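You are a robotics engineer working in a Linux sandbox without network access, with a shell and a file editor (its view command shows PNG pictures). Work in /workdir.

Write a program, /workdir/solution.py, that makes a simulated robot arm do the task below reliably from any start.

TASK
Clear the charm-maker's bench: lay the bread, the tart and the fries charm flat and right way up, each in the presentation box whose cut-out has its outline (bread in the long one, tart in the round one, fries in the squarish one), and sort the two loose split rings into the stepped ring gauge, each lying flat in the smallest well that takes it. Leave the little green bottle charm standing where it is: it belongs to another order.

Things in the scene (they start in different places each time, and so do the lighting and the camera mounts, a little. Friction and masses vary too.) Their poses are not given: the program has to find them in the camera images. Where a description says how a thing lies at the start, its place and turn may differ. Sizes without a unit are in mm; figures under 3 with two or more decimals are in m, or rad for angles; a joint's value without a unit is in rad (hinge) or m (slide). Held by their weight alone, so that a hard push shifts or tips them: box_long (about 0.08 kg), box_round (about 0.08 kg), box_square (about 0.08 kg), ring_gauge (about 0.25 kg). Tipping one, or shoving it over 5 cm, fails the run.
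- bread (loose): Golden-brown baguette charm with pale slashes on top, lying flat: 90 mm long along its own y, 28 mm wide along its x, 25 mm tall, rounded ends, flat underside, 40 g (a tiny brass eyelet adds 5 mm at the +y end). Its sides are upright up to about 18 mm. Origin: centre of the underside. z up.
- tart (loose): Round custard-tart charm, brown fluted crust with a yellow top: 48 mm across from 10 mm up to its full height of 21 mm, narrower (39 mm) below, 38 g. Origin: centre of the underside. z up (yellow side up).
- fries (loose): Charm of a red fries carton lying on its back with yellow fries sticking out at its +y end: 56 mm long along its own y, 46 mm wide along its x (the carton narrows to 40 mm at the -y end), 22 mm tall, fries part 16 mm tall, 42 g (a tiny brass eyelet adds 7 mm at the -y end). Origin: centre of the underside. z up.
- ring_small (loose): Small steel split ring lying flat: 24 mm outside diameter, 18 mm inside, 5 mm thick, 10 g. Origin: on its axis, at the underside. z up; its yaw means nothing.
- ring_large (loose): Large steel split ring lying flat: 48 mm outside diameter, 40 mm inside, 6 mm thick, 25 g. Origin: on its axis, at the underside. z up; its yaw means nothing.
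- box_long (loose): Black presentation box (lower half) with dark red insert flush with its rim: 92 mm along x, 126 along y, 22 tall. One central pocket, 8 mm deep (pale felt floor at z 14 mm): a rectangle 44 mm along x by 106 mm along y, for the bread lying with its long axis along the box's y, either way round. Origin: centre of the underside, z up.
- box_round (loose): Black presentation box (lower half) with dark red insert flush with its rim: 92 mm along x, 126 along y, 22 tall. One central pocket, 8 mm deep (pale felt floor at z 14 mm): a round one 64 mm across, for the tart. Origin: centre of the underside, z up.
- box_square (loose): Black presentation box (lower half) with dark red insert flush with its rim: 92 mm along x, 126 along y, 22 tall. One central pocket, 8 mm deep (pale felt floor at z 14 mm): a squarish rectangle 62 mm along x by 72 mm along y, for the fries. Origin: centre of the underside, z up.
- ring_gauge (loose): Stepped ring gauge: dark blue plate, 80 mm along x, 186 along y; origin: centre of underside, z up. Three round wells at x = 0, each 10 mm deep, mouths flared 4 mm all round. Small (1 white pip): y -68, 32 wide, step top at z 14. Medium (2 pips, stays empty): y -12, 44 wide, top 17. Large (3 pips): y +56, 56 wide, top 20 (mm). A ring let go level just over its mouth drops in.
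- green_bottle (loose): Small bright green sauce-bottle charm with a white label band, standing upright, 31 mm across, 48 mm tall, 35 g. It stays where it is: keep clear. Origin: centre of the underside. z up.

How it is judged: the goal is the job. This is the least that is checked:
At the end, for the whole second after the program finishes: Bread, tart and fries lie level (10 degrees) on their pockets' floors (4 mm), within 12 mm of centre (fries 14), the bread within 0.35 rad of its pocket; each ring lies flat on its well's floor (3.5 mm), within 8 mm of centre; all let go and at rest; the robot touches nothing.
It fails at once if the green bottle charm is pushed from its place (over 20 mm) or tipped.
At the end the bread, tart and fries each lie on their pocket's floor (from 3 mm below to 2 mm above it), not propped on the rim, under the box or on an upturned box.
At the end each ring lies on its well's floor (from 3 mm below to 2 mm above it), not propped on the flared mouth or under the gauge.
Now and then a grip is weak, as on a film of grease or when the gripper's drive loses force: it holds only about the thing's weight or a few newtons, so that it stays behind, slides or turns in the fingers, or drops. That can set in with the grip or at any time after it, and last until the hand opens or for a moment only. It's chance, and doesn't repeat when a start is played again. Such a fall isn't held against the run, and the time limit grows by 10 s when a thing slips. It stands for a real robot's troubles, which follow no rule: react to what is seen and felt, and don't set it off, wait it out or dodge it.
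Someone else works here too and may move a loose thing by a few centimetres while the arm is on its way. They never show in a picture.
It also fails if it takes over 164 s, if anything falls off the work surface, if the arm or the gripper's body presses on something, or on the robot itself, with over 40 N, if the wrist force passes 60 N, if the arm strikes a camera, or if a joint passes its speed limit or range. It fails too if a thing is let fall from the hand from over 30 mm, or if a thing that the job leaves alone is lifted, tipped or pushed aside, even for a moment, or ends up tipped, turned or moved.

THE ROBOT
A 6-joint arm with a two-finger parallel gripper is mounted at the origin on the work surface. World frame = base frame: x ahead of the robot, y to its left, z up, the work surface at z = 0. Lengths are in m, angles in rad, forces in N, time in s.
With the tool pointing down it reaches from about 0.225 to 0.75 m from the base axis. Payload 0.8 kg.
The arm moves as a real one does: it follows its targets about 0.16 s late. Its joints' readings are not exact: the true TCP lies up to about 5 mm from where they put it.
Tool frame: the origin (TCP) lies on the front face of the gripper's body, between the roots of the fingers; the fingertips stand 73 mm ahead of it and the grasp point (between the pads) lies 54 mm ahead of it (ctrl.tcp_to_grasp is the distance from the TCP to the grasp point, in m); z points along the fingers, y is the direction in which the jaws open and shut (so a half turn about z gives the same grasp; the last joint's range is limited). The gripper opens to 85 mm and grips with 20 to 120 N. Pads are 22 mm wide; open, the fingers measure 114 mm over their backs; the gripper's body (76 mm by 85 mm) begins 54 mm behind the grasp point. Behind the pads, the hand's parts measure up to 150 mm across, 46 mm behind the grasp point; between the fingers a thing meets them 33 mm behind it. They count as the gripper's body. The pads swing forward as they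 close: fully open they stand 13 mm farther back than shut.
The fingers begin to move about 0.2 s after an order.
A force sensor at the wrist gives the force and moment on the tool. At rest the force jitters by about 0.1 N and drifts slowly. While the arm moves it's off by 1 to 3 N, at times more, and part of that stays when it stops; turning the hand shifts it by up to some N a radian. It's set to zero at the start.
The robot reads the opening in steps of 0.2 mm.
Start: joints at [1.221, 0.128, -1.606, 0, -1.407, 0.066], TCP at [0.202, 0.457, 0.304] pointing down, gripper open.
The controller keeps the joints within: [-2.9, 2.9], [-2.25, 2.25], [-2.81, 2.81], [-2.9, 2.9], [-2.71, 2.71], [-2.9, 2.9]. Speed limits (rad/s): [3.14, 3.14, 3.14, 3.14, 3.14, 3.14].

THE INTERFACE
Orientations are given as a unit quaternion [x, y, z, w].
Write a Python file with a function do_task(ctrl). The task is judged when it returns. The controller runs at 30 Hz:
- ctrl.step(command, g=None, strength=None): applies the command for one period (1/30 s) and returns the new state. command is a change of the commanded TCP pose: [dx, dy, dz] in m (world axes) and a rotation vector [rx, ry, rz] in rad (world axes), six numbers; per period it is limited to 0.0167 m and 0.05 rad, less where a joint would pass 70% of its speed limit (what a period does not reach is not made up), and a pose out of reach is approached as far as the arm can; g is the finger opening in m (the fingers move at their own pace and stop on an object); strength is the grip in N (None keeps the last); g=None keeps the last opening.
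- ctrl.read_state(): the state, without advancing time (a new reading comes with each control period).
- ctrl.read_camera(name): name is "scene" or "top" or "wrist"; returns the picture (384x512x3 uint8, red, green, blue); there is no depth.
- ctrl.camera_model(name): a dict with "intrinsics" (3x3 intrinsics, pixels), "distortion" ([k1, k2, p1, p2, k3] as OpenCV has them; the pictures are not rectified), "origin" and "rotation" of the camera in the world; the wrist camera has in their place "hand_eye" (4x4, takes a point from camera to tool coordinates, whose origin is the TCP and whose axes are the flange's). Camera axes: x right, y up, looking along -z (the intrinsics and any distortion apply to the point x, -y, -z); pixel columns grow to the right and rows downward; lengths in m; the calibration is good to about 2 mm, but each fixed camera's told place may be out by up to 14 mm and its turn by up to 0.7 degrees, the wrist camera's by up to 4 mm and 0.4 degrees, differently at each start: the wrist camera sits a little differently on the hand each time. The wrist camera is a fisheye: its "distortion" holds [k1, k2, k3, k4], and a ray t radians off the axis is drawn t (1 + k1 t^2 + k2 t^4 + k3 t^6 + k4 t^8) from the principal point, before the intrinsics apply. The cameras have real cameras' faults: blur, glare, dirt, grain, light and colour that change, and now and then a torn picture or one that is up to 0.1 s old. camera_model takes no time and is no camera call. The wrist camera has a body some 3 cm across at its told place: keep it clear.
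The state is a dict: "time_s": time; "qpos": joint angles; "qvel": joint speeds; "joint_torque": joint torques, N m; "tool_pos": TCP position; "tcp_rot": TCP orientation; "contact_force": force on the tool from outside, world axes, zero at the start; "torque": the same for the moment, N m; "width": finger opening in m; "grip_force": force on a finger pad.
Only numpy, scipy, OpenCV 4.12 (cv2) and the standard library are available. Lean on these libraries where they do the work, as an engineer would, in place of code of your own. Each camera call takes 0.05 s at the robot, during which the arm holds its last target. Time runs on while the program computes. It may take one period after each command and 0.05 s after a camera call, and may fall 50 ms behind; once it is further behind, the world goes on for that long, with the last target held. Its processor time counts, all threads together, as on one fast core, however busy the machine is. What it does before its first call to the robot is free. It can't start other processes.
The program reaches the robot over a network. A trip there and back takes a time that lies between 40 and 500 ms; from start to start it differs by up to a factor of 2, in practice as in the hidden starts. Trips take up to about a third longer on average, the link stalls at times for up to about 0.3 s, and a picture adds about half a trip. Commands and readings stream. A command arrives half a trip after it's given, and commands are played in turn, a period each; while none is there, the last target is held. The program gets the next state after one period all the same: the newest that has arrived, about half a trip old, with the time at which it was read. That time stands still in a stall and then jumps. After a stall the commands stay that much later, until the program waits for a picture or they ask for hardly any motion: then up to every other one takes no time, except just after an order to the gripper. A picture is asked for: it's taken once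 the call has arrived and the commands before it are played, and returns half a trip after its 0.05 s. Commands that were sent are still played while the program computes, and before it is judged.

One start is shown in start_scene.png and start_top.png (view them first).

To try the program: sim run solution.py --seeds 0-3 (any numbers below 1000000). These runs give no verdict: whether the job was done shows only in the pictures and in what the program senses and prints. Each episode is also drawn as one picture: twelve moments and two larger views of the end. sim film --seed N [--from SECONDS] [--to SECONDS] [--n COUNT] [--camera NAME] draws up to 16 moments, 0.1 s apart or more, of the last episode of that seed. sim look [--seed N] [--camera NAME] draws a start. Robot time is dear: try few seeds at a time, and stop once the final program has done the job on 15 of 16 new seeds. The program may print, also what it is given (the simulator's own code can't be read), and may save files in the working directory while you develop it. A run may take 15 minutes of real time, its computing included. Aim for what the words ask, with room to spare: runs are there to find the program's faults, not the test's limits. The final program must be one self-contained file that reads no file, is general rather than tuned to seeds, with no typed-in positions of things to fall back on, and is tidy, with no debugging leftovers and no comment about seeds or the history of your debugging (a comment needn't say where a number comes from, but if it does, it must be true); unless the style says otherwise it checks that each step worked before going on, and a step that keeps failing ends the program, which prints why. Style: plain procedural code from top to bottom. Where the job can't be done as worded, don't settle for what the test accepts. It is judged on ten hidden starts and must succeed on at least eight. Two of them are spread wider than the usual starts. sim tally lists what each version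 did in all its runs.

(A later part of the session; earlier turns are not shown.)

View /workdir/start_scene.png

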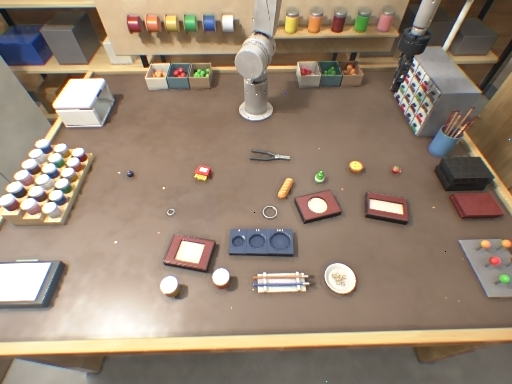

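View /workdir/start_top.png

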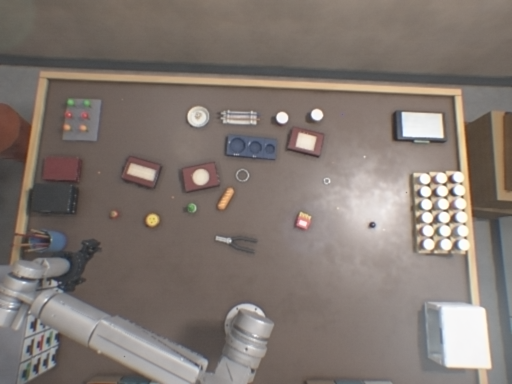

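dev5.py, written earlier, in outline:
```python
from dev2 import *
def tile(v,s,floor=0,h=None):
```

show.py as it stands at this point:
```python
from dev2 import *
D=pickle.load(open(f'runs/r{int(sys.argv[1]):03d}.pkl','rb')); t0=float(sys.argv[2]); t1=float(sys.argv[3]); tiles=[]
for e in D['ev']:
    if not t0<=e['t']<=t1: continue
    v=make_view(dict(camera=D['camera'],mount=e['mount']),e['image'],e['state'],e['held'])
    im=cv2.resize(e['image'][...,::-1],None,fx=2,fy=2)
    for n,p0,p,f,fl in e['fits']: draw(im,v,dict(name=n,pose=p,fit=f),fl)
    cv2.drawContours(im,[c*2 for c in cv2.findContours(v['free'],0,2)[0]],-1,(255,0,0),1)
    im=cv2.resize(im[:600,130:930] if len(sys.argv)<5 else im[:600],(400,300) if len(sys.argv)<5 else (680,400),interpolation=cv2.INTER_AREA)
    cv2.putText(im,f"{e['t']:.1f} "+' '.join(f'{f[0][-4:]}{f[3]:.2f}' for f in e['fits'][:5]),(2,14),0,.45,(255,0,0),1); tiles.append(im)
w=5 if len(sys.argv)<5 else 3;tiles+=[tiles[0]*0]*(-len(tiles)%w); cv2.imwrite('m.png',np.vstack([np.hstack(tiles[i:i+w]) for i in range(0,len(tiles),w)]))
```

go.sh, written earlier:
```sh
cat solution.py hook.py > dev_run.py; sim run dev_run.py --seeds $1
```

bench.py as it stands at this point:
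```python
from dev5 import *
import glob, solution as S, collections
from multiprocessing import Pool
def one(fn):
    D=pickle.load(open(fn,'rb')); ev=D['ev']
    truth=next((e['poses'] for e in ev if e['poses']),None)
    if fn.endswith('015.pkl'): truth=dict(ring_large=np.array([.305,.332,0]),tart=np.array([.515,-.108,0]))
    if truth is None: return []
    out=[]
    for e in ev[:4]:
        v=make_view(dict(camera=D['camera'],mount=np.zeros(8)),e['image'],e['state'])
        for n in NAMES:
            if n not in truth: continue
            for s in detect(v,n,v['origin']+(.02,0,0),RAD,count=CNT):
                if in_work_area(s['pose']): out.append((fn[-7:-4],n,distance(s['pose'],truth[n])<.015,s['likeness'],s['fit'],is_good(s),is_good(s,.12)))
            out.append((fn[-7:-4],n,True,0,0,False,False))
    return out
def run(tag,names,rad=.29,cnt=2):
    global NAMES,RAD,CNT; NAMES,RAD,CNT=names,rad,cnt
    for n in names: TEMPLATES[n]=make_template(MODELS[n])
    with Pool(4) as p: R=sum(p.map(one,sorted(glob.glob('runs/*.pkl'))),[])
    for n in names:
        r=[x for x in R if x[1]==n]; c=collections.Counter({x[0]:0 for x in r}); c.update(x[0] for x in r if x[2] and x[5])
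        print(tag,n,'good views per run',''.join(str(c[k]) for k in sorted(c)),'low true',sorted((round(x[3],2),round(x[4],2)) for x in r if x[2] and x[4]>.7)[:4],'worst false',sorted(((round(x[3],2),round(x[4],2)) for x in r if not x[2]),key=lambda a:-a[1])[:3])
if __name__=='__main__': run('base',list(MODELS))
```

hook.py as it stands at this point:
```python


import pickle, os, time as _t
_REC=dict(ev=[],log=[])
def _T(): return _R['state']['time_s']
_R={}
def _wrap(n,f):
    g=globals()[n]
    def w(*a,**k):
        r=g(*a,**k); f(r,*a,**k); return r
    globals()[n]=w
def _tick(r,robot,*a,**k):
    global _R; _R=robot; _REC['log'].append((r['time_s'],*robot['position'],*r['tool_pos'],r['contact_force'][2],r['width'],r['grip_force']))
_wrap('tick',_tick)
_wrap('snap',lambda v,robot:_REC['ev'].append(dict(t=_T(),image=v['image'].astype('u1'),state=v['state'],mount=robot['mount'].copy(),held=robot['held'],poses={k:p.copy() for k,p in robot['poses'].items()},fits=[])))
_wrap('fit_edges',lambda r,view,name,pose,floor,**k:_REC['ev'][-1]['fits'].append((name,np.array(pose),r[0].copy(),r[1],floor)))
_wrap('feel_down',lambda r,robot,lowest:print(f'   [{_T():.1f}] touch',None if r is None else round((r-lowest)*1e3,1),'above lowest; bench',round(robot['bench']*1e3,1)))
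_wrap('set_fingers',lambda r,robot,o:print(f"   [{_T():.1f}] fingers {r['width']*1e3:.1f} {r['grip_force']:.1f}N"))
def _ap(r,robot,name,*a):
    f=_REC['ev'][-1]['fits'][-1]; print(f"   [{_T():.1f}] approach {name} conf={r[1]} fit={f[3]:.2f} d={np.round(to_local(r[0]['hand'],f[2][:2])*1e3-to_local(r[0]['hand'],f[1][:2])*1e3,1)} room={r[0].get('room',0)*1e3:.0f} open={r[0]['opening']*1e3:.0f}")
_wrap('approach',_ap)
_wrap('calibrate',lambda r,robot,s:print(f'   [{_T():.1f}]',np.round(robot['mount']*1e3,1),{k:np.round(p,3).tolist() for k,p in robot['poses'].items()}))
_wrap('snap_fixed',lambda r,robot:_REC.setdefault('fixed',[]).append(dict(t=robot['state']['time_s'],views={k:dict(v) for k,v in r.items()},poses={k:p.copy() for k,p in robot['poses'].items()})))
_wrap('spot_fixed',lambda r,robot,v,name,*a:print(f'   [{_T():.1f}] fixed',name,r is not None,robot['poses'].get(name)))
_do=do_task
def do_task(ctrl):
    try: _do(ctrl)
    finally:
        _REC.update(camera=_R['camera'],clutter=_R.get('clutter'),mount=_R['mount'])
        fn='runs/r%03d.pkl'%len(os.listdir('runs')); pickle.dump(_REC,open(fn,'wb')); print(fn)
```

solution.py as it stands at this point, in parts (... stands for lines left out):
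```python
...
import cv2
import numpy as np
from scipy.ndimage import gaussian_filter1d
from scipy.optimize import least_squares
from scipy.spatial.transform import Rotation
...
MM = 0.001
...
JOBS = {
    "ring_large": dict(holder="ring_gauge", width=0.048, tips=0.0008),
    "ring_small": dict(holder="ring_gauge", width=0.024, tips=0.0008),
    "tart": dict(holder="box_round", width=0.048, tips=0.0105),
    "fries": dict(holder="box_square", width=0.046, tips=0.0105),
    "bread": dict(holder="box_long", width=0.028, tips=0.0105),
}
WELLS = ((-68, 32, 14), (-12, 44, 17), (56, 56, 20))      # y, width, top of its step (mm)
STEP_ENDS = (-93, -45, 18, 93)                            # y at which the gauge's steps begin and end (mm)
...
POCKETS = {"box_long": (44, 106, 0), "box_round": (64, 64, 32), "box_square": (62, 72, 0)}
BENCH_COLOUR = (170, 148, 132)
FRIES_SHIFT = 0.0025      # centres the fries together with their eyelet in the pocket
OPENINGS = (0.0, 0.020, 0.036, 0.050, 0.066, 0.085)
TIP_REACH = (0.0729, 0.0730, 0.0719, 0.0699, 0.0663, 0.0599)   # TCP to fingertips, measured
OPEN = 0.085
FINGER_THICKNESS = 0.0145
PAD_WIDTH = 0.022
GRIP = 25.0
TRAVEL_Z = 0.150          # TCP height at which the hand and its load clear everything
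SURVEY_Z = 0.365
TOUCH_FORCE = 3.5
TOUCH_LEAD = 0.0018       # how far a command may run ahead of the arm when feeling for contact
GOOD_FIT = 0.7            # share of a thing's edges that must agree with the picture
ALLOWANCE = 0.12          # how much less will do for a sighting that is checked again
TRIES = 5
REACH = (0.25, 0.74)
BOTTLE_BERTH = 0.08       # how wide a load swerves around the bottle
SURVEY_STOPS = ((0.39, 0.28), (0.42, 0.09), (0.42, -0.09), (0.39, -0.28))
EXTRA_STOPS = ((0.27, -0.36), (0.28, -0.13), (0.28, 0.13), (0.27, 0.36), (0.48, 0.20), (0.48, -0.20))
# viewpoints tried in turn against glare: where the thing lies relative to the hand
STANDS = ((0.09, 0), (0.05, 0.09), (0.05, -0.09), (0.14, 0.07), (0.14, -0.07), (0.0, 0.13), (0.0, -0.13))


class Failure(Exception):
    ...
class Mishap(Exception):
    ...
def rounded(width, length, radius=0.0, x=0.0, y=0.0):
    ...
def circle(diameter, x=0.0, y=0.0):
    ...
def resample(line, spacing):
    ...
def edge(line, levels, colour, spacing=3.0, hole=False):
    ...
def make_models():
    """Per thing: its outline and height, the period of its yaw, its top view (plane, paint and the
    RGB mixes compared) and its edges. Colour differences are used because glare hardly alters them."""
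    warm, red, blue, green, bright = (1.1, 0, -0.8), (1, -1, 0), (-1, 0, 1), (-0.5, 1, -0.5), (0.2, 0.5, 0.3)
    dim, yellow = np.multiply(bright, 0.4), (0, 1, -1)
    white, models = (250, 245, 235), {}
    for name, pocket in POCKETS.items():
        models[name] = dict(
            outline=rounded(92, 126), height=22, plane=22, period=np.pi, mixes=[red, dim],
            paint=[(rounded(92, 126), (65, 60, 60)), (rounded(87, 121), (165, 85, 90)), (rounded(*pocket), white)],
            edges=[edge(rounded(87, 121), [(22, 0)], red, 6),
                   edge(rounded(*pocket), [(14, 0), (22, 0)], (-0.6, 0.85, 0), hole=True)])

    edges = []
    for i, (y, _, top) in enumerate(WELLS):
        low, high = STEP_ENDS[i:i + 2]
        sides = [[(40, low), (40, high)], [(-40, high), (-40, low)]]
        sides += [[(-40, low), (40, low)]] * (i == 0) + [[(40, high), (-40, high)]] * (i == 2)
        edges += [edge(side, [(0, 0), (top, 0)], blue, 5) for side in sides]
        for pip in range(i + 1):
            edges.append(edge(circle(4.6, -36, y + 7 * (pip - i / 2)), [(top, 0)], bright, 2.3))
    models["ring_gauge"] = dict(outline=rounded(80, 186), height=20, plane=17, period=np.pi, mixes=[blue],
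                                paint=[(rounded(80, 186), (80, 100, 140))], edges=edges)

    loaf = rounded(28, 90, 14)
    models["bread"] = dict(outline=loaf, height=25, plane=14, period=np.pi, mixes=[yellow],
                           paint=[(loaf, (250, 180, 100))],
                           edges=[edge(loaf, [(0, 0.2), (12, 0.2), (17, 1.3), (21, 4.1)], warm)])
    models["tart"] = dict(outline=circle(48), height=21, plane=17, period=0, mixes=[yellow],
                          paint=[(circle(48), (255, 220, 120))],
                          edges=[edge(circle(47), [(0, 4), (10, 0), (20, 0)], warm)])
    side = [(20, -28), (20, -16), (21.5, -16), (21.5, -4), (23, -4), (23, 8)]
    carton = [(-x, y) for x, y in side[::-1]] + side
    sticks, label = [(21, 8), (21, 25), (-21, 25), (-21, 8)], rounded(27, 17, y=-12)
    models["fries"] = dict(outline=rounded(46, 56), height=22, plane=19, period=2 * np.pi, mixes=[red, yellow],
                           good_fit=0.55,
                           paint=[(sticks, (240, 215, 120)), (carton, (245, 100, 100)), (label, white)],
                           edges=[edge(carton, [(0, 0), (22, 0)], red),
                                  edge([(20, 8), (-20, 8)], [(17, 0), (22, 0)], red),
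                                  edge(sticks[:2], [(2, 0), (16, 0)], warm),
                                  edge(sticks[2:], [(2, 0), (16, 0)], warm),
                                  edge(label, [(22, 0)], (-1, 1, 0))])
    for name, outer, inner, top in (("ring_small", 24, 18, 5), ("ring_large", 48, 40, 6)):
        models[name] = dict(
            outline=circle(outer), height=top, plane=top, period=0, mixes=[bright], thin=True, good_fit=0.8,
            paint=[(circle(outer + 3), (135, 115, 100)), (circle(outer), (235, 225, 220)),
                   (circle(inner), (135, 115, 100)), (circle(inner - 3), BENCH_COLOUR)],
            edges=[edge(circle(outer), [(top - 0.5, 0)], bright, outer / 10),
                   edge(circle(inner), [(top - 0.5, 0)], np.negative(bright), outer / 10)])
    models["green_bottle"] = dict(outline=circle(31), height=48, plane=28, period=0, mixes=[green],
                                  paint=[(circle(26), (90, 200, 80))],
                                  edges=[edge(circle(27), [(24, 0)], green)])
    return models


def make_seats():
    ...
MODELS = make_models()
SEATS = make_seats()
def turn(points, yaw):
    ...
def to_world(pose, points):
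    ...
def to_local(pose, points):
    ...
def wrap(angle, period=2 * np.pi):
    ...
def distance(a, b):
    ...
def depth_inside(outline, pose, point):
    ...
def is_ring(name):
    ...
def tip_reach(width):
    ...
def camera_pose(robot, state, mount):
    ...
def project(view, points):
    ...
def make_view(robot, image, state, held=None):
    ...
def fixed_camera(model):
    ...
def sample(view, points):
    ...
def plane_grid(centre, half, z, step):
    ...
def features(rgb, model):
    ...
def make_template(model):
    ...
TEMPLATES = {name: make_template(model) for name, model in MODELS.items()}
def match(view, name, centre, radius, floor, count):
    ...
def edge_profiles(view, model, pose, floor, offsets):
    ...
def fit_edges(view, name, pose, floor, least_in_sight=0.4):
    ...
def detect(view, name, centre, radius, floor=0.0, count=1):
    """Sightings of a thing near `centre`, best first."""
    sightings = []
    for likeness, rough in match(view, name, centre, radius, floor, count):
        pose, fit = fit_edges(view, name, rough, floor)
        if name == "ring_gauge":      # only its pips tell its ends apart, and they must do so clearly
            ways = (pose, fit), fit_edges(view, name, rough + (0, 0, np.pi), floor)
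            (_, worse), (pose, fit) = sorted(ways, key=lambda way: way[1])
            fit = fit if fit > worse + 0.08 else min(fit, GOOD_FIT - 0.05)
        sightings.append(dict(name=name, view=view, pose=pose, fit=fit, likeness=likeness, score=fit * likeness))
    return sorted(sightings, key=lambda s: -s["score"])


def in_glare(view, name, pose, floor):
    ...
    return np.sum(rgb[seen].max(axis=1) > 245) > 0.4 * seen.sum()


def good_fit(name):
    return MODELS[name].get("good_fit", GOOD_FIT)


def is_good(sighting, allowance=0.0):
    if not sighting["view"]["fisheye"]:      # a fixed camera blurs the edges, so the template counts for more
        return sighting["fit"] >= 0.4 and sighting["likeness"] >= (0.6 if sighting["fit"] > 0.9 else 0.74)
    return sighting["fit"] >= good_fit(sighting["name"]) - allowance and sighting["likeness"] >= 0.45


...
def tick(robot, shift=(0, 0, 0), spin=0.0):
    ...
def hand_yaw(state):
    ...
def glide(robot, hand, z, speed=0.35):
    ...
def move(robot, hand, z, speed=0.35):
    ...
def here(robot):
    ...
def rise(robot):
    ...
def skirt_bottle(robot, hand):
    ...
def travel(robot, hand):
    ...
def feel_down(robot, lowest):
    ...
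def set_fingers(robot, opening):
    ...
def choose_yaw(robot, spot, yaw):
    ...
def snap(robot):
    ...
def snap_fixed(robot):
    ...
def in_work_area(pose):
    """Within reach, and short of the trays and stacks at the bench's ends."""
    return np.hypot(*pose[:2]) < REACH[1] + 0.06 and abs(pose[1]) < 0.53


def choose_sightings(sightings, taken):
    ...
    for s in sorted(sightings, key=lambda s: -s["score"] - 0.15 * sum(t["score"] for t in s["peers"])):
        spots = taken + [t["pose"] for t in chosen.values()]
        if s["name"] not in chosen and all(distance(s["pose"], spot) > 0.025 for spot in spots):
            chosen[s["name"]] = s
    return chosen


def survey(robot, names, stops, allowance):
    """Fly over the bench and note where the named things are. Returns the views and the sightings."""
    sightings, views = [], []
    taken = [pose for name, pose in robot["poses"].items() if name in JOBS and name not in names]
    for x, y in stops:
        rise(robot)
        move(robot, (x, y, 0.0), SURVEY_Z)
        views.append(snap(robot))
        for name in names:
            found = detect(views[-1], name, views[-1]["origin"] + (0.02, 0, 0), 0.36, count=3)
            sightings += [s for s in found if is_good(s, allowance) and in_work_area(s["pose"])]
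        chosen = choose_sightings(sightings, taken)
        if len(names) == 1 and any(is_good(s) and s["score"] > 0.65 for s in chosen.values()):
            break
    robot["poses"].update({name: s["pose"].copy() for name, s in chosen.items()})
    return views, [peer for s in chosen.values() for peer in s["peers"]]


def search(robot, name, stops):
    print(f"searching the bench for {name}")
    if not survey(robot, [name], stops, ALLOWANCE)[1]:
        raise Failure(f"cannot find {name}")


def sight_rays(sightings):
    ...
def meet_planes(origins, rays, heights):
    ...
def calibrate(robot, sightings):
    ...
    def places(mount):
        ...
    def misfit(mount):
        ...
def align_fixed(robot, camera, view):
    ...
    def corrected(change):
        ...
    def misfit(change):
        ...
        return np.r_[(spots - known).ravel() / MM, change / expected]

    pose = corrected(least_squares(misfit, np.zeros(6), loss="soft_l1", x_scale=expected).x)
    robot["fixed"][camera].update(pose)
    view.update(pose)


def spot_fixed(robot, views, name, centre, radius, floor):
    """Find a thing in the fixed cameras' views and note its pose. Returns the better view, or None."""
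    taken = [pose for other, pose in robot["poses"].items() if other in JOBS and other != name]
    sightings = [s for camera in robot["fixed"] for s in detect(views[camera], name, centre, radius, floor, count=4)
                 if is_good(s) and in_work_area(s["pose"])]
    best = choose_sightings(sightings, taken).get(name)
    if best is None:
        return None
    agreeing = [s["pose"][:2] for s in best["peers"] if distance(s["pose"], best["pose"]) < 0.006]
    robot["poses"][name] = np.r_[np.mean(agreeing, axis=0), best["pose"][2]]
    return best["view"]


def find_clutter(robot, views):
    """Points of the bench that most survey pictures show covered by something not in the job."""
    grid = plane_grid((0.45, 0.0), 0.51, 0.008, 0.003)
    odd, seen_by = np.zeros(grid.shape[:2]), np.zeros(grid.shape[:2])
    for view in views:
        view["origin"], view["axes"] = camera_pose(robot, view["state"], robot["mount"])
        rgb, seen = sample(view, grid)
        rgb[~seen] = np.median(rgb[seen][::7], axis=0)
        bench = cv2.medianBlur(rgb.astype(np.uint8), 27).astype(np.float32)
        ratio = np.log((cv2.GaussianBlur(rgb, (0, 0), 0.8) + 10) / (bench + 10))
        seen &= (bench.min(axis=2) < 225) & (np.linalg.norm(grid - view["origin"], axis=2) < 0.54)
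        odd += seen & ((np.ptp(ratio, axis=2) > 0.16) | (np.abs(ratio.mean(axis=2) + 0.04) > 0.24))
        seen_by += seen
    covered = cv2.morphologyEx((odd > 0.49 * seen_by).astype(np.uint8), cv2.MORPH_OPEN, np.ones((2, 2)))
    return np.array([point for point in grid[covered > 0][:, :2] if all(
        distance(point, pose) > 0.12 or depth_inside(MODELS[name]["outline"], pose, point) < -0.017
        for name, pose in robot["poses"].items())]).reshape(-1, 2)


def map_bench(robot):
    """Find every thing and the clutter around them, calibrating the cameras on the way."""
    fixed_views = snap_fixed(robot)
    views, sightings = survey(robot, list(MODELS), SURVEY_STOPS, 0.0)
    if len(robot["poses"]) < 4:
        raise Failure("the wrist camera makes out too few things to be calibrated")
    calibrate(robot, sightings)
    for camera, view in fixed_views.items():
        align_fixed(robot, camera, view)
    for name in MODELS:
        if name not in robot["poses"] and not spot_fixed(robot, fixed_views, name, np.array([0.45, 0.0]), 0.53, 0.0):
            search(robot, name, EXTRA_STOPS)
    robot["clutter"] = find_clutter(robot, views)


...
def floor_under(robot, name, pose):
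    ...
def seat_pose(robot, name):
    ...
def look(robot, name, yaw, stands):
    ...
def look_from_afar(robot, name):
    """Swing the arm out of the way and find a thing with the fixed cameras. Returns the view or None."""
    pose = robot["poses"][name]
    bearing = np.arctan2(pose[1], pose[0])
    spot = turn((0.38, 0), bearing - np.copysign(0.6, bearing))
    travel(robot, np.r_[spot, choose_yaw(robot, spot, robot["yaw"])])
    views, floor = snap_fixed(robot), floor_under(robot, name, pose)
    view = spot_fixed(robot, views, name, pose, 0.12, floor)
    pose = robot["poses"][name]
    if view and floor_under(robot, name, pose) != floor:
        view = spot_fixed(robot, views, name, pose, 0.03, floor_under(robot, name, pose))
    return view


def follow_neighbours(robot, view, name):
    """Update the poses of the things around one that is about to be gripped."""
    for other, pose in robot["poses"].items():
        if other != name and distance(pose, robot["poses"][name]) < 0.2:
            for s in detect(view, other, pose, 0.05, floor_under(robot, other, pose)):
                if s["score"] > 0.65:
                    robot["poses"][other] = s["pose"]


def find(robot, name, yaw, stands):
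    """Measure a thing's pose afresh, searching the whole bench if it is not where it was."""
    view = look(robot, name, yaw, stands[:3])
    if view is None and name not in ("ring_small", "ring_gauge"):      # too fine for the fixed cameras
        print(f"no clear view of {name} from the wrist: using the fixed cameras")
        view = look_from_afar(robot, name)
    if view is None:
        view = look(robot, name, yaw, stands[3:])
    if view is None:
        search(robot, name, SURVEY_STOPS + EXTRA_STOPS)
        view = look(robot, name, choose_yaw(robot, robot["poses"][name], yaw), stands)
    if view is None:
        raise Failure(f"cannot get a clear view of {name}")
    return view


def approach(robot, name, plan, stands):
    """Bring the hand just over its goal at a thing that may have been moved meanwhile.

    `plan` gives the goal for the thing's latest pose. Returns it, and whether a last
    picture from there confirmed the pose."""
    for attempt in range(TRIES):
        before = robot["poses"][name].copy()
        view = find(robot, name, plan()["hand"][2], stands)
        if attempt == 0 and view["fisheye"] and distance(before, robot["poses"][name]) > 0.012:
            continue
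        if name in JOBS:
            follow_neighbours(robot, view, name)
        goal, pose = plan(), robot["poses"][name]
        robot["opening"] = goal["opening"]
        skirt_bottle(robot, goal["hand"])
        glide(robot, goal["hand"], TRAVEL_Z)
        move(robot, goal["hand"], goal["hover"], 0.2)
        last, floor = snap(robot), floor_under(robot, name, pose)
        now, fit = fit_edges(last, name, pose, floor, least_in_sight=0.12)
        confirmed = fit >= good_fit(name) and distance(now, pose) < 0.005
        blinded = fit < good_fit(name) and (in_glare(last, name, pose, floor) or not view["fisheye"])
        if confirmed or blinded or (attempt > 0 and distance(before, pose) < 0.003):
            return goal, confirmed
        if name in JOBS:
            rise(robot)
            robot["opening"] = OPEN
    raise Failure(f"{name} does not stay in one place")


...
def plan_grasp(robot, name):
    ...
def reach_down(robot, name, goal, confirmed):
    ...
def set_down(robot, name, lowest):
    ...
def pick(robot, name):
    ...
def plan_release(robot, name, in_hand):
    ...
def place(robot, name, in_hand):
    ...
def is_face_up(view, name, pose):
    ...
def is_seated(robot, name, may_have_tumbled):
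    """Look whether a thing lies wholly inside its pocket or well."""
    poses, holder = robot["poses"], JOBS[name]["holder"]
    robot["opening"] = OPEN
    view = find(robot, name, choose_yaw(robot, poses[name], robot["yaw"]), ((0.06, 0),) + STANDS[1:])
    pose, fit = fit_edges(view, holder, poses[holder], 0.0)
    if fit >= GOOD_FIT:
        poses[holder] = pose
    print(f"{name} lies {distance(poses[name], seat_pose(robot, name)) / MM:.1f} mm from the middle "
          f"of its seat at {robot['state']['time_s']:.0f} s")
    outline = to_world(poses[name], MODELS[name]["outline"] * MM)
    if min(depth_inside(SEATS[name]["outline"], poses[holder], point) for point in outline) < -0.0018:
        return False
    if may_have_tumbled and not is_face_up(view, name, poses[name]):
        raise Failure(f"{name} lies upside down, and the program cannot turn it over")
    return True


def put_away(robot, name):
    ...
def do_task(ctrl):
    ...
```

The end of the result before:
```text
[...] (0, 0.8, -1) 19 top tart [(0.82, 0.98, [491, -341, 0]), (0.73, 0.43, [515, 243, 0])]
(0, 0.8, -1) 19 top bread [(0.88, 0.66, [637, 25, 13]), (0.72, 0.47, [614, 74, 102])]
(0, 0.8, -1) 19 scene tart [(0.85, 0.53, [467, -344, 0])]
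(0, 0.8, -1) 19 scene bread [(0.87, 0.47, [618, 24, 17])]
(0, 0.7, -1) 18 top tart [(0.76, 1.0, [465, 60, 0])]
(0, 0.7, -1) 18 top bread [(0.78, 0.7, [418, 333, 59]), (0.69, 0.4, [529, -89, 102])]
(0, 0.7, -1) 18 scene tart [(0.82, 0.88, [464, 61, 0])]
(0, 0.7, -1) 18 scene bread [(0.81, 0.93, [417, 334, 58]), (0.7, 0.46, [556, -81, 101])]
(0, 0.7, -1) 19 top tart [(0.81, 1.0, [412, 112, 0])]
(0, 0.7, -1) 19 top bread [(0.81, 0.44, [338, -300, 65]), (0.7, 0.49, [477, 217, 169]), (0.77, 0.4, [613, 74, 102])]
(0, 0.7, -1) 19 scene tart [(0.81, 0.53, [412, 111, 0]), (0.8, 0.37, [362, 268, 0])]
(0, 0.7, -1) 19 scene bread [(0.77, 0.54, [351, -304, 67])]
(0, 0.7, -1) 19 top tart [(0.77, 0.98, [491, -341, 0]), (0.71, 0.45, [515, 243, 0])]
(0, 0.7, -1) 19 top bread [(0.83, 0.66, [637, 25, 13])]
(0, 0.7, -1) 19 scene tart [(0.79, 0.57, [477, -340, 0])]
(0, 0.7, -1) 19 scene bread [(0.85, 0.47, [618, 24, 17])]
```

```bash
cd /workdir; python3 - <<'E'
s=open('solution.py').read()
def rep(a,b):
    global s
    assert s.count(a)==1,(s.count(a),a); s=s.replace(a,b)
def between(a,b,new):
    global s
    i=s.index(a); j=s.index(b,i); s=s[:i]+new+s[j:]
rep("else min(fit, GOOD_FIT - 0.05)","else 0.0")
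rep("paint=[(rounded(80, 186), (80, 100, 140))], edges=edges)","good_fit=0.8, paint=[(rounded(80, 186), (80, 100, 140))], edges=edges)")
rep("ALLOWANCE = 0.12          # how much less will do for a sighting that is checked again\n","")
rep("def is_good(sighting, allowance=0.0):","def is_good(sighting):")
rep('good_fit(sighting["name"]) - allowance and','good_fit(sighting["name"]) and')
rep("def survey(robot, names, stops, allowance):","def survey(robot, names, stops):")
rep("if is_good(s, allowance) and in_work_area","if is_good(s) and s[\"score\"] > 0.55 and in_work_area")
rep('''        if len(names) == 1 and any(is_good(s) and s["score"] > 0.65 for s in chosen.values()):''','''        if len(names) == 1 and chosen:''')
rep("stops, ALLOWANCE)[1]","stops)[1]"); rep("SURVEY_STOPS, 0.0)","SURVEY_STOPS)")
between("def spot_fixed(","def find_clutter(",'''def spot_fixed(robot, views, name, centre=WORK_CENTRE, radius=WORK_RADIUS, floor=0.0):
    """Find a thing on `floor` in the fixed cameras' views and note its pose. Returns the better view, or None."""
    holder = JOBS[name]["holder"] if name in JOBS else None
    taken = [pose for other, pose in robot["poses"].items() if other not in (name, holder)]
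    sightings = [s for camera in robot["fixed"] for s in detect(views[camera], name, centre, radius, floor, count=5)
                 if is_good(s) and in_work_area(s["pose"]) and floor_under(robot, name, s["pose"]) == floor]
    best = choose_sightings(sightings, taken).get(name)
    if best is None:
        return None
    agreeing = [s["pose"][:2] for s in best["peers"] if distance(s["pose"], best["pose"]) < 0.009]
    robot["poses"][name] = np.r_[np.mean(agreeing, axis=0), best["pose"][2]]
    return best["view"]


''')
rep("spot_fixed(robot, fixed_views, name, np.array([0.45, 0.0]), 0.53, 0.0)","spot_fixed(robot, fixed_views, name)")
rep("plane_grid((0.45, 0.0), 0.51, 0.008, 0.003)","plane_grid(WORK_CENTRE, WORK_RADIUS, 0.008, 0.003)")
rep("REACH = (0.25, 0.74)\n","REACH = (0.25, 0.74)\nWORK_CENTRE, WORK_RADIUS = np.array([0.45, 0.0]), 0.53\n")
rep("abs(pose[1]) < 0.53","abs(pose[1]) < WORK_RADIUS")
between("    views, floor = snap_fixed(robot)","def follow_neighbours(",'''    views = snap_fixed(robot)
    return spot_fixed(robot, views, name, pose, 0.08, floor_under(robot, name, pose)) or spot_fixed(robot, views, name)


''')
rep('''name not in ("ring_small", "ring_gauge"):      # too fine''','''name != "ring_small":      # that one is too fine''')
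rep("distance(now, pose) < 0.005","distance(now, pose) < 0.007")
rep('''    if fit >= GOOD_FIT:
        poses[holder] = pose''','''    if fit >= good_fit(holder):
        poses[holder] = pose''')
rep('''    if min(depth_inside(SEATS[name]["outline"], poses[holder], point) for point in outline) < -0.0018:''','''    doubt = 0.0018 if view["fisheye"] else 0.004
    if min(depth_inside(SEATS[name]["outline"], poses[holder], point) for point in outline) < -doubt:''')
rep('''        if name in JOBS:
            follow_neighbours''','''        if name in JOBS:
            follow_neighbours''')
rep('''                if s["score"] > 0.65:''','''                if is_good(s) and s["score"] > 0.65:''')
open('solution.py','w').write(s)
b=open('bench.py').read().replace("is_good(s),is_good(s,.12)","is_good(s) and s['score']>.55,0").replace("run('base',list(MODELS))","run('base',list(MODELS),.36,3)").replace("sorted(glob.glob('runs/*.pkl'))","sorted(glob.glob('runs/*.pkl'))[:15]").replace("key=lambda a:-a[1]","key=lambda a:-a[0]*a[1]");open('bench.py','w').write(b)
h=open('hook.py').read().replace("lambda r,robot,v,name,*a:","lambda r,robot,v,name,*a,**k:");open('hook.py','w').write(h)
E
awk 'length>120{print FNR}' solution.py; OMP_NUM_THREADS=1 python3 bench.py | cut -c1-220; sh go.sh 213-214 | grep -v -e touch -e 'fingers [0-9]' | cut -c1-130
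```

```text
base box_long good views per run 23323332442323 low true [(0.75, 0.98), (0.78, 0.93), (0.84, 0.98), (0.85, 0.82)] worst false [(0.64, 0.5), (0.63, 0.5), (0.63, 0.49)]
base box_round good views per run 42334343443132 low true [(0.5, 0.82), (0.67, 0.86), (0.69, 0.87), (0.7, 0.95)] worst false [(0.84, 0.67), (0.82, 0.68), (0.87, 0.64)]
base box_square good views per run 31122322232213 low true [(0.54, 0.89), (0.6, 0.79), (0.7, 0.92), (0.79, 0.91)] worst false [(0.76, 0.61), (0.78, 0.57), (0.76, 0.58)]
base ring_gauge good views per run 23233223232322 low true [(0.75, 0.99), (0.76, 0.9), (0.76, 0.94), (0.76, 0.96)] worst false [(0.52, 0.57), (0.52, 0.52), (0.52, 0.32)]
base bread good views per run 32214233114322 low true [(0.61, 0.79), (0.63, 0.86), (0.65, 0.97), (0.72, 0.89)] worst false [(0.61, 0.59), (0.56, 0.6), (0.5, 0.66)]
base tart good views per run 24132241213322 low true [(0.7, 1.0), (0.72, 0.88), (0.74, 0.96), (0.75, 0.88)] worst false [(0.65, 0.57), (0.64, 0.57), (0.53, 0.67)]
base fries good views per run 32332421021222 low true [(0.58, 0.7), (0.65, 0.88), (0.66, 0.86), (0.68, 0.79)] worst false [(0.61, 0.44), (0.5, 0.42), (0.5, 0.37)]
base ring_small good views per run 32233323323332 low true [(0.67, 1.0), (0.68, 1.0), (0.7, 1.0), (0.71, 1.0)] worst false [(0.46, 0.69), (0.34, 0.8), (0.36, 0.7)]
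base ring_large good views per run 43133334202243 low true [(0.58, 0.88), (0.62, 0.75), (0.65, 1.0), (0.71, 1.0)] worst false [(0.48, 0.72), (0.5, 0.67), (0.49, 0.67)]
base green_bottle good views per run 12222233233233 low true [(0.72, 0.75), (0.79, 0.79), (0.79, 0.79), (0.83, 0.86)] worst false [(0.74, 0.71), (0.74, 0.71), (0.7, 0.75)]
seed 213: ran (128.47 s, 5.47 s of it while the program computed)
  peaks (forces smoothed over 0.04 s; joint_speed as a share of its limit): {'wrist_N': 11.42, 'joint_speed': 0.53}
  printed:
    wrist camera calibrated on 15 sightings: shift [ 0.9 -1.2  0.8] mm
       [17.4] [ 0.9 -1.2  0.8 -0.3  0.7 -2.6 -4.   0.4] {'green_bottle': [0.427, -0.351, 0.0], 'box_long': [0.517, -0.397, -0.063]
       [17.4] fixed bread True [0.41774514 0.33492309 1.03076636]
       [22.3] approach ring_large conf=True fit=1.00 d=[-0.3 -0.2] room=42 open=66
       [31.1] approach ring_gauge conf=True fit=0.92 d=[-4.3 -1.1] room=0 open=33
    ring_large lies 1.2 mm from the middle of its seat at 36 s
       [39.7] approach ring_small conf=True fit=0.98 d=[0.  0.1] room=28 open=42
       [49.2] approach ring_gauge conf=True fit=0.83 d=[-3.4  1.3] room=0 open=9
    ring_small lies 3.1 mm from the middle of its seat at 54 s
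    no clear view of tart from the wrist: using the fixed cameras
       [60.1] fixed tart True [0.46502583 0.06323252 0.        ]
       [62.7] approach tart conf=True fit=0.92 d=[ 0.5 -1.6] room=98 open=66
    tart: it slipped out of the fingers
       [66.9] approach tart conf=True fit=0.90 d=[ 0.5 -0.5] room=97 open=66
       [73.4] approach box_round conf=True fit=0.83 d=[-0.   0.3] room=0 open=33
    no clear view of tart from the wrist: using the fixed cameras
       [82.2] fixed tart True [0.62115099 0.37020226 0.        ]
    tart lies 10.8 mm from the middle of its seat at 82 s
       [85.4] approach fries conf=True fit=0.93 d=[0.3 0.5] room=32 open=64
       [91.3] approach box_square conf=True fit=0.93 d=[0.3 0.3] room=0 open=31
    fries lies 2.8 mm from the middle of its seat at 97 s
    no clear view of bread from the wrist: using the fixed cameras
       [102.7] fixed bread True [0.41663838 0.33418397 1.03855823]
       [105.7] approach bread conf=False fit=0.49 d=[ 2.6 -2.3] room=119 open=46
       [116.2] approach box_long conf=True fit=0.96 d=[-0.2  0.9] room=0 open=13
    no clear view of bread from the wrist: using the fixed cameras
       [126.5] fixed bread True [ 0.51592637 -0.40635157  3.11305   ]
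    bread lies 9.5 mm from the middle of its seat at 127 s
    the bench is cleared
    runs/r020.pkl
seed 214: ran (147.83 s, 6.74 s of it while the program computed)
  peaks (forces smoothed over 0.04 s; joint_speed as a share of its limit): {'wrist_N': 13.26, 'joint_speed': 0.55}; upsets: ['bre
  printed:
    wrist camera calibrated on 25 sightings: shift [ 1.6 -1.1 -0.8] mm
       [16.8] [ 1.6 -1.1 -0.8  0.9  0.5 -5.1 -5.8  1.7] {'box_long': [0.626, 0.028, 0.242], 'box_square': [0.506, 0.22, 2.979], 'r
       [16.8] fixed bread True [ 0.35140255 -0.30518436  1.17281409]
       [16.8] fixed tart True [0.41265091 0.11228903 0.        ]
       [20.9] approach ring_large conf=True fit=0.93 d=[ 0.2 -0.1] room=26 open=66
       [29.3] approach ring_gauge conf=True fit=1.00 d=[-4.1  1.5] room=0 open=33
    ring_large lies 1.6 mm from the middle of its seat at 34 s
       [39.4] approach ring_small conf=False fit=0.69 d=[ 0.1 -0.4] room=37 open=42
    no clear view of ring_gauge from the wrist: using the fixed cameras
       [51.4] fixed ring_gauge True [ 0.67978287 -0.18931597  0.12961713]
       [55.4] approach ring_gauge conf=True fit=0.97 d=[0.1 1.8] room=0 open=9
    ring_small lies 1.8 mm from the middle of its seat at 61 s
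    no clear view of tart from the wrist: using the fixed cameras
       [69.4] fixed tart True [0.41241201 0.11234294 0.        ]
       [72.2] approach tart conf=False fit=0.31 d=[-0.3  2.1] room=15 open=66
       [82.2] approach box_round conf=True fit=0.88 d=[0.6 0. ] room=0 open=33
    no clear view of tart from the wrist: using the fixed cameras
       [91.7] fixed tart True [ 0.48927421 -0.3362302   0.        ]
    tart lies 3.3 mm from the middle of its seat at 92 s
       [95.3] approach fries conf=True fit=0.92 d=[ 0.5 -1.1] room=0 open=52
       [101.4] approach box_square conf=False fit=0.66 d=[ 0.8 -0.1] room=0 open=31
    no clear view of fries from the wrist: using the fixed cameras
       [111.3] fixed fries True [0.50557256 0.22346624 6.06743422]
    fries lies 4.0 mm from the middle of its seat at 111 s
    no clear view of bread from the wrist: using the fixed cameras
       [118.6] fixed bread True [ 0.36559187 -0.32407633  1.1724694 ]
       [121.5] approach bread conf=False fit=0.62 d=[-0.3  2.7] room=9 open=40
    bread: it slipped out of the fingers
       [131.4] approach bread conf=False fit=0.67 d=[1.3 0.3] room=8 open=40
       [141.2] approach box_long conf=True fit=0.88 d=[0. 1.] room=0 open=13
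    bread lies 1.3 mm from the middle of its seat at 146 s
    the bench is cleared
    runs/r021.pkl
seed 213 drawn, picture: /workdir/pics/film_51_213.png
seed 214 drawn, picture: /workdir/pics/film_51_214.png
2 run
```

```bash
cd /workdir; cat > d14.py <<'E'
from dev5 import *
T=[]
for r,sel in ((20,((2,'tart','box_round'),(4,'tart','box_round'),(4,'bread','box_long'))),(21,((-1,'tart','box_round'),(-1,'fries','box_square')))):
    D=pickle.load(open(f'runs/r0{r}.pkl','rb'))
    for i,n,h in sel:
        F=D['fixed'][i]; H=F['poses'][h]
        for cam,v in F['views'].items():
            g=detect(v,n,H,.03,.014)[0]; hp,hf=fit_edges(v,h,H,0)
            print(r,n,cam,'thing-known',(g['pose'][:2]-H[:2])*1e3,'holder-known',(hp[:2]-H[:2])*1e3,round(hf,2))
            g['tag']=cam; T.append(tile(v,g,.014,.075))
im=cv2.imread('pics/film_51_213.png')[675:,600:]
sheet(T,'m.png',5); a=cv2.imread('m.png'); cv2.imwrite('m.png',np.vstack([a,cv2.resize(im[90:260,130:500],(1250,574),interpolation=cv2.INTER_CUBIC)]))
E
python3 d14.py; python3 show.py 20 0 18 w >/dev/null; cp m.png ma.png; python3 d14.py >/dev/null
```

View /workdir/m.png

View /workdir/ma.png

```text
20 tart top thing-known [7.4 7.9] holder-known [-0.1  1. ] 0.3
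20 tart scene thing-known [-4.5  8.6] holder-known [2.4 2. ] 0.9
20 tart top thing-known [4.3 5.6] holder-known [-2.2 -0.2] 0.49
20 tart scene thing-known [-7.1  7.3] holder-known [0.1 0. ] 0.84
20 bread top thing-known [2.1 8. ] holder-known [-2.8  2. ] 0.25
20 bread scene thing-known [-2.1 -9.4] holder-known [-0.7  0.4] 0.7
21 tart top thing-known [ 2.3 -3.8] holder-known [-0.6  0.3] 0.59
21 tart scene thing-known [ 0.7 -2.2] holder-known [0.7 1.2] 0.79
21 fries top thing-known [1.5 3.1] holder-known [-1.5 -0.5] 0.38
21 fries scene thing-known [-3.1  3.9] holder-known [ 0.2 -0.3] 0.62
```

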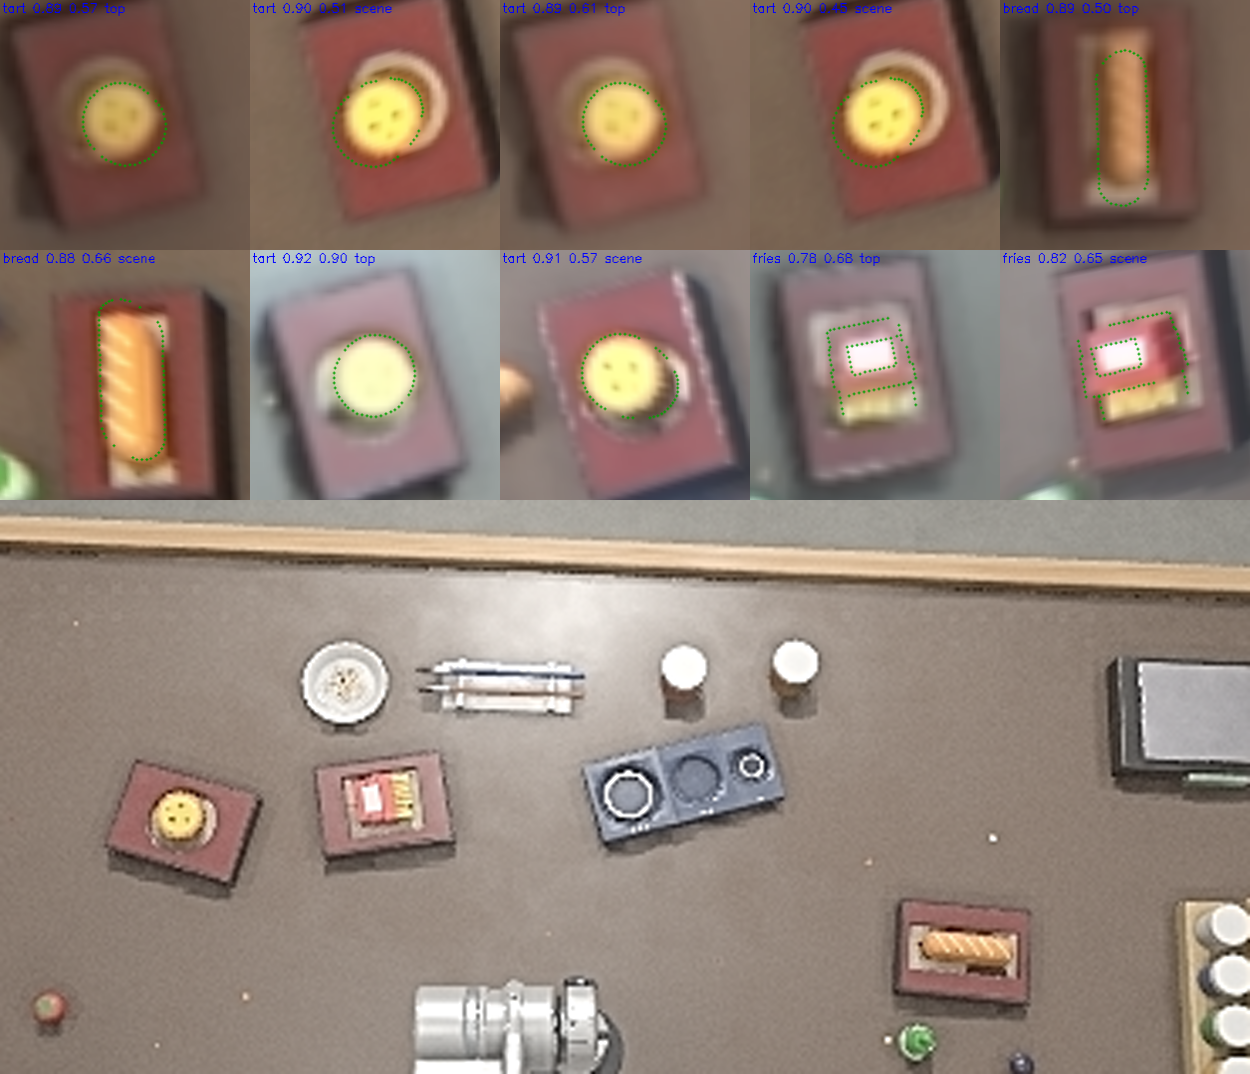

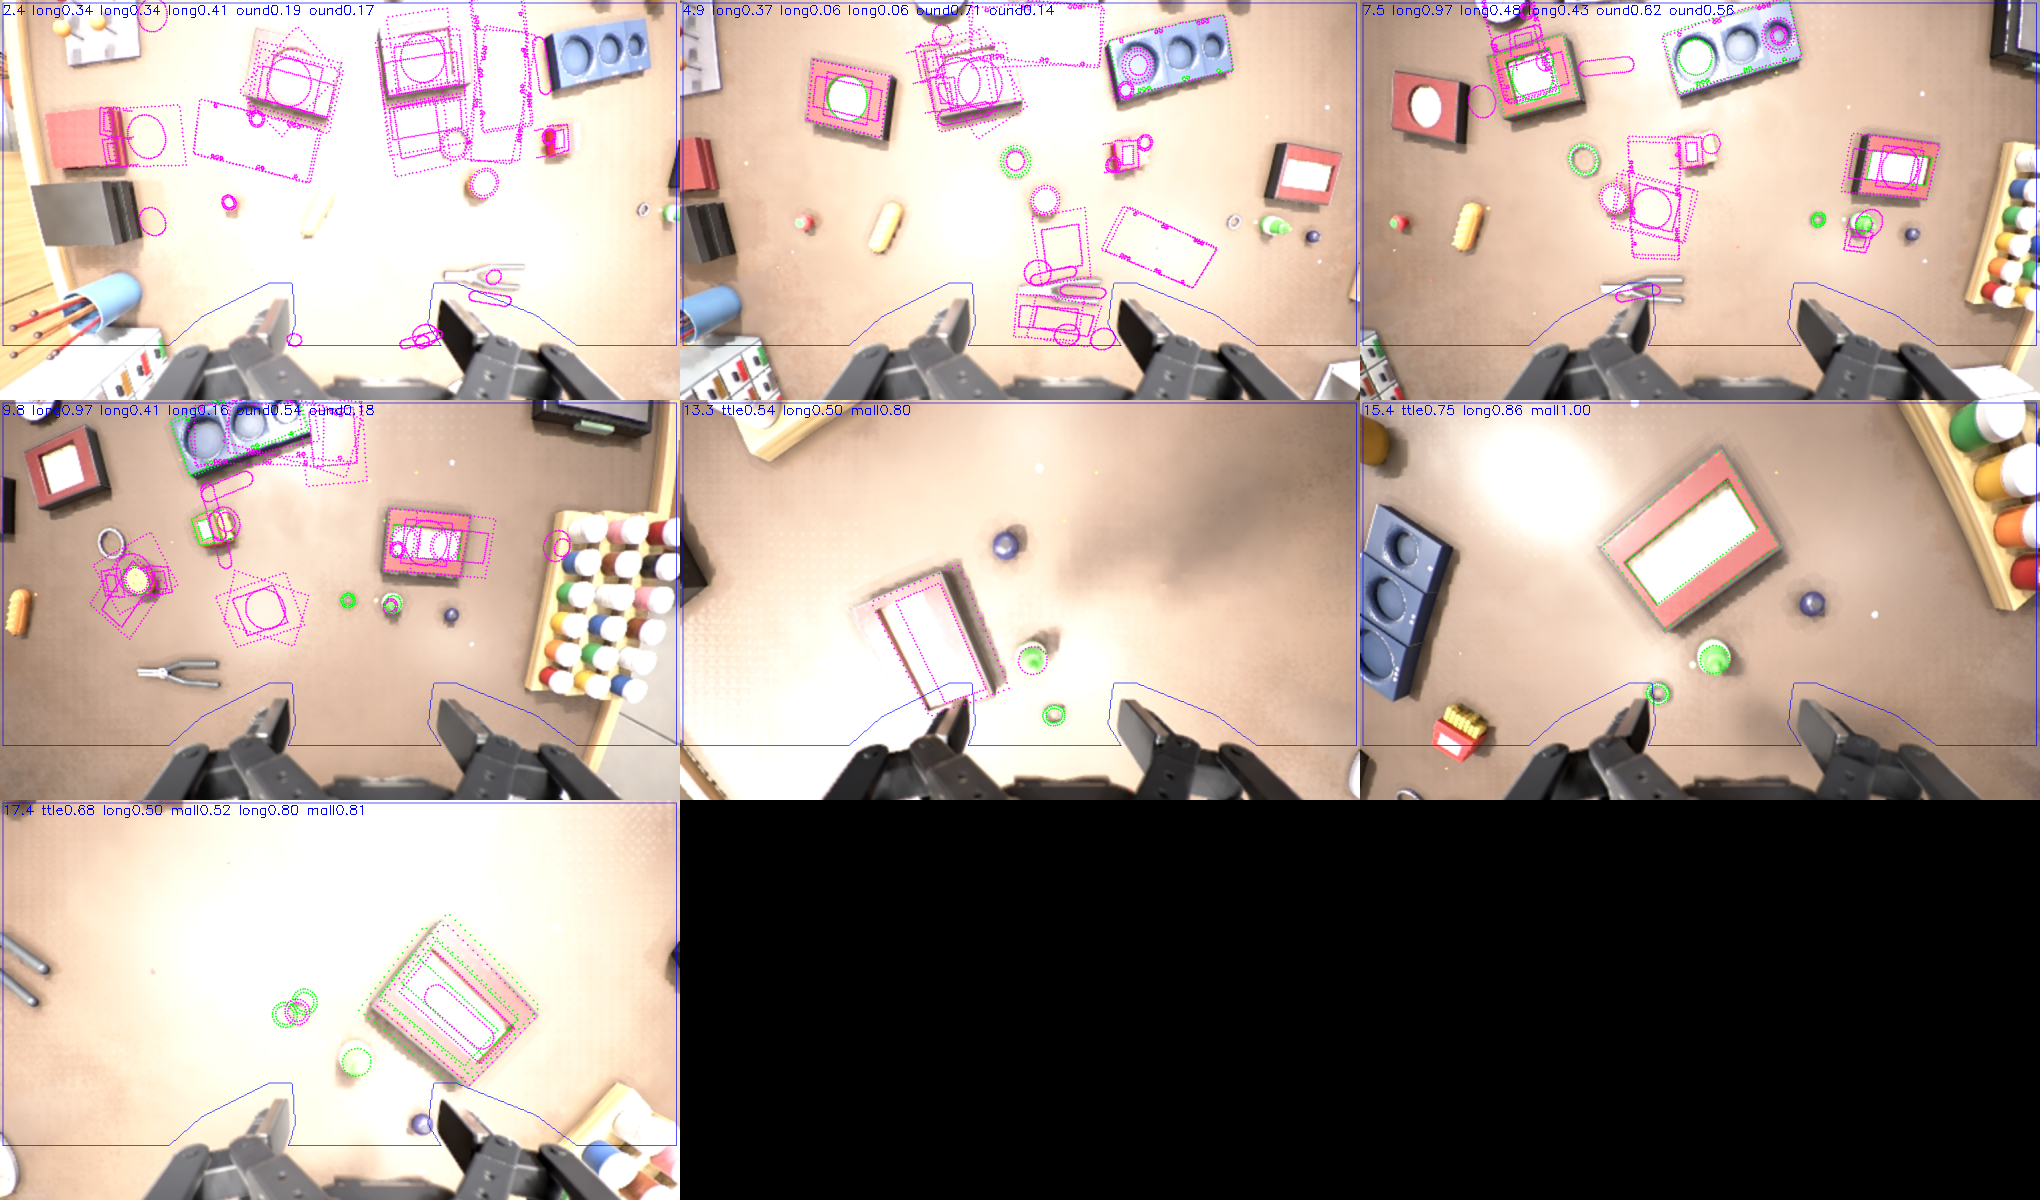

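```bash
cd /workdir; cat > d15.py <<'E'
from dev5 import *
cases=[]
for r in (19,20,21):
    D=pickle.load(open(f'runs/r0{r}.pkl','rb')); F=D['fixed'][-1]; P=F['poses']
    for n in ('tart','bread','fries'):
        H=P[JOBS[n]['holder']]
        if distance(P[n],H)<.02: cases+=[(r,n,cam,v,H,.014) for cam,v in F['views'].items()]
for r,truth in ((20,dict(tart=(.4636,.0612),bread=(.4175,.3345))),(21,dict(tart=(.4127,.1123),bread=(.3512,-.3048)))):
    D=pickle.load(open(f'runs/r0{r}.pkl','rb')); al=D['fixed'][-1]['views']
    for n,p in truth.items(): cases+=[(r,n,cam,dict(v,origin=al[cam]['origin'],axes=al[cam]['axes']),np.r_[p,0],0) for cam,v in D['fixed'][0]['views'].items()]
for r,n,cam,v,H,fl in cases:
    l,p=match(v,n,H+(.0033,.0021,0),.03,fl,1)[0]; a,fa=fit_edges(v,n,p,fl); out=''
    if n!='fries':
        e=MODELS[n]['edges'][0]; c=e['colour']; e['colour']=np.array([0,1.3,-1.3]); b,fb=fit_edges(v,n,p,fl); e['colour']=c; out=f'yellow {(b[:2]-H[:2])*1e3} {fb:.2f} yaw {wrap(b[2]-a[2],np.pi)*57:.0f}'
    print(r,n,cam,fl,'rough',(p[:2]-H[:2])*1e3,'warm',(a[:2]-H[:2])*1e3,f'{fa:.2f}',out)
E
python3 d15.py
```

```text
19 tart top 0.014 rough [-0.7 -1.9] warm [ 1.3 -4.4] 0.92 yellow [ 0. -3.] 1.00 yaw 0
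19 tart scene 0.014 rough [-0.7 -1.9] warm [ 1.2 -0.9] 0.55 yellow [3.4 1.3] 0.49 yaw 0
19 bread top 0.014 rough [-1.1 -1.4] warm [ 7.3 -0.6] 0.57 yellow [ 1.6 -0.4] 0.93 yaw 1
19 bread scene 0.014 rough [ 1.9 -3.3] warm [ 2.7 -4.9] 0.53 yellow [ 2.4 -1.4] 0.53 yaw -5
19 fries top 0.014 rough [0.9 2.6] warm [1.6 3.1] 0.73 
19 fries scene 0.014 rough [0.9 2.6] warm [-2.6  3.4] 0.70 
20 tart top 0.014 rough [1.3 0.1] warm [4.4 5.6] 0.61 yellow [-2.2 -2. ] 0.47 yaw 0
20 tart scene 0.014 rough [-0.7  0.1] warm [-7.1  7.3] 0.45 yellow [ 2.3 -2.5] 0.57 yaw 0
20 bread top 0.014 rough [ 3.3 -0.4] warm [2.1 8.1] 0.51 yellow [4.3 3. ] 0.69 yaw -1
20 bread scene 0.014 rough [ 2.8 -0.3] warm [-2.  -2.2] 0.69 yellow [1.1 4.2] 0.60 yaw 0
20 fries top 0.014 rough [ 4.3 -2.8] warm [ 5.6 -3.7] 0.53 
20 fries scene 0.014 rough [ 1.4 -0.9] warm [ 0.6 -1.9] 0.75 
21 tart top 0.014 rough [ 1.3 -1.9] warm [ 2.3 -3.8] 0.90 yellow [ 1.5 -2.7] 1.00 yaw 0
21 tart scene 0.014 rough [-0.7 -1.9] warm [ 0.7 -2.2] 0.57 yellow [ 3.3 -0.4] 0.53 yaw 0
21 fries top 0.014 rough [0.9 2.6] warm [1.4 3.1] 0.67 
21 fries scene 0.014 rough [-1.6  3.1] warm [-3.6  4. ] 0.66 
20 tart top 0 rough [1.3 0.1] warm [1.6 1.2] 1.00 yellow [5.6 2.3] 0.51 yaw 0
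20 tart scene 0 rough [1.3 2.1] warm [0.2 2. ] 0.86 yellow [4.5 2.6] 0.45 yaw 0
20 bread top 0 rough [ 0.8 -2.2] warm [ 0.5 -1.2] 0.71 yellow [-0.2  0. ] 0.56 yaw 6
20 bread scene 0 rough [ 3.  -3.5] warm [-1.   0.3] 0.89 yellow [-5.3  1.7] 0.74 yaw 2
21 tart top 0 rough [-0.7  0.1] warm [0.2 0.4] 1.00 yellow [2.3 1.8] 0.55 yaw 0
21 tart scene 0 rough [-2.7  0.1] warm [-0.3 -0.5] 0.53 yellow [ 1.9 -1.6] 0.47 yaw 0
21 bread top 0 rough [0.1 0.5] warm [ 1.  -0.5] 0.60 yellow [ 2.8 -2.9] 0.73 yaw -1
21 bread scene 0 rough [-0.6 -1.9] warm [-0.4 -0.4] 0.54 yellow [ 0.2 -0.6] 0.54 yaw 1
```

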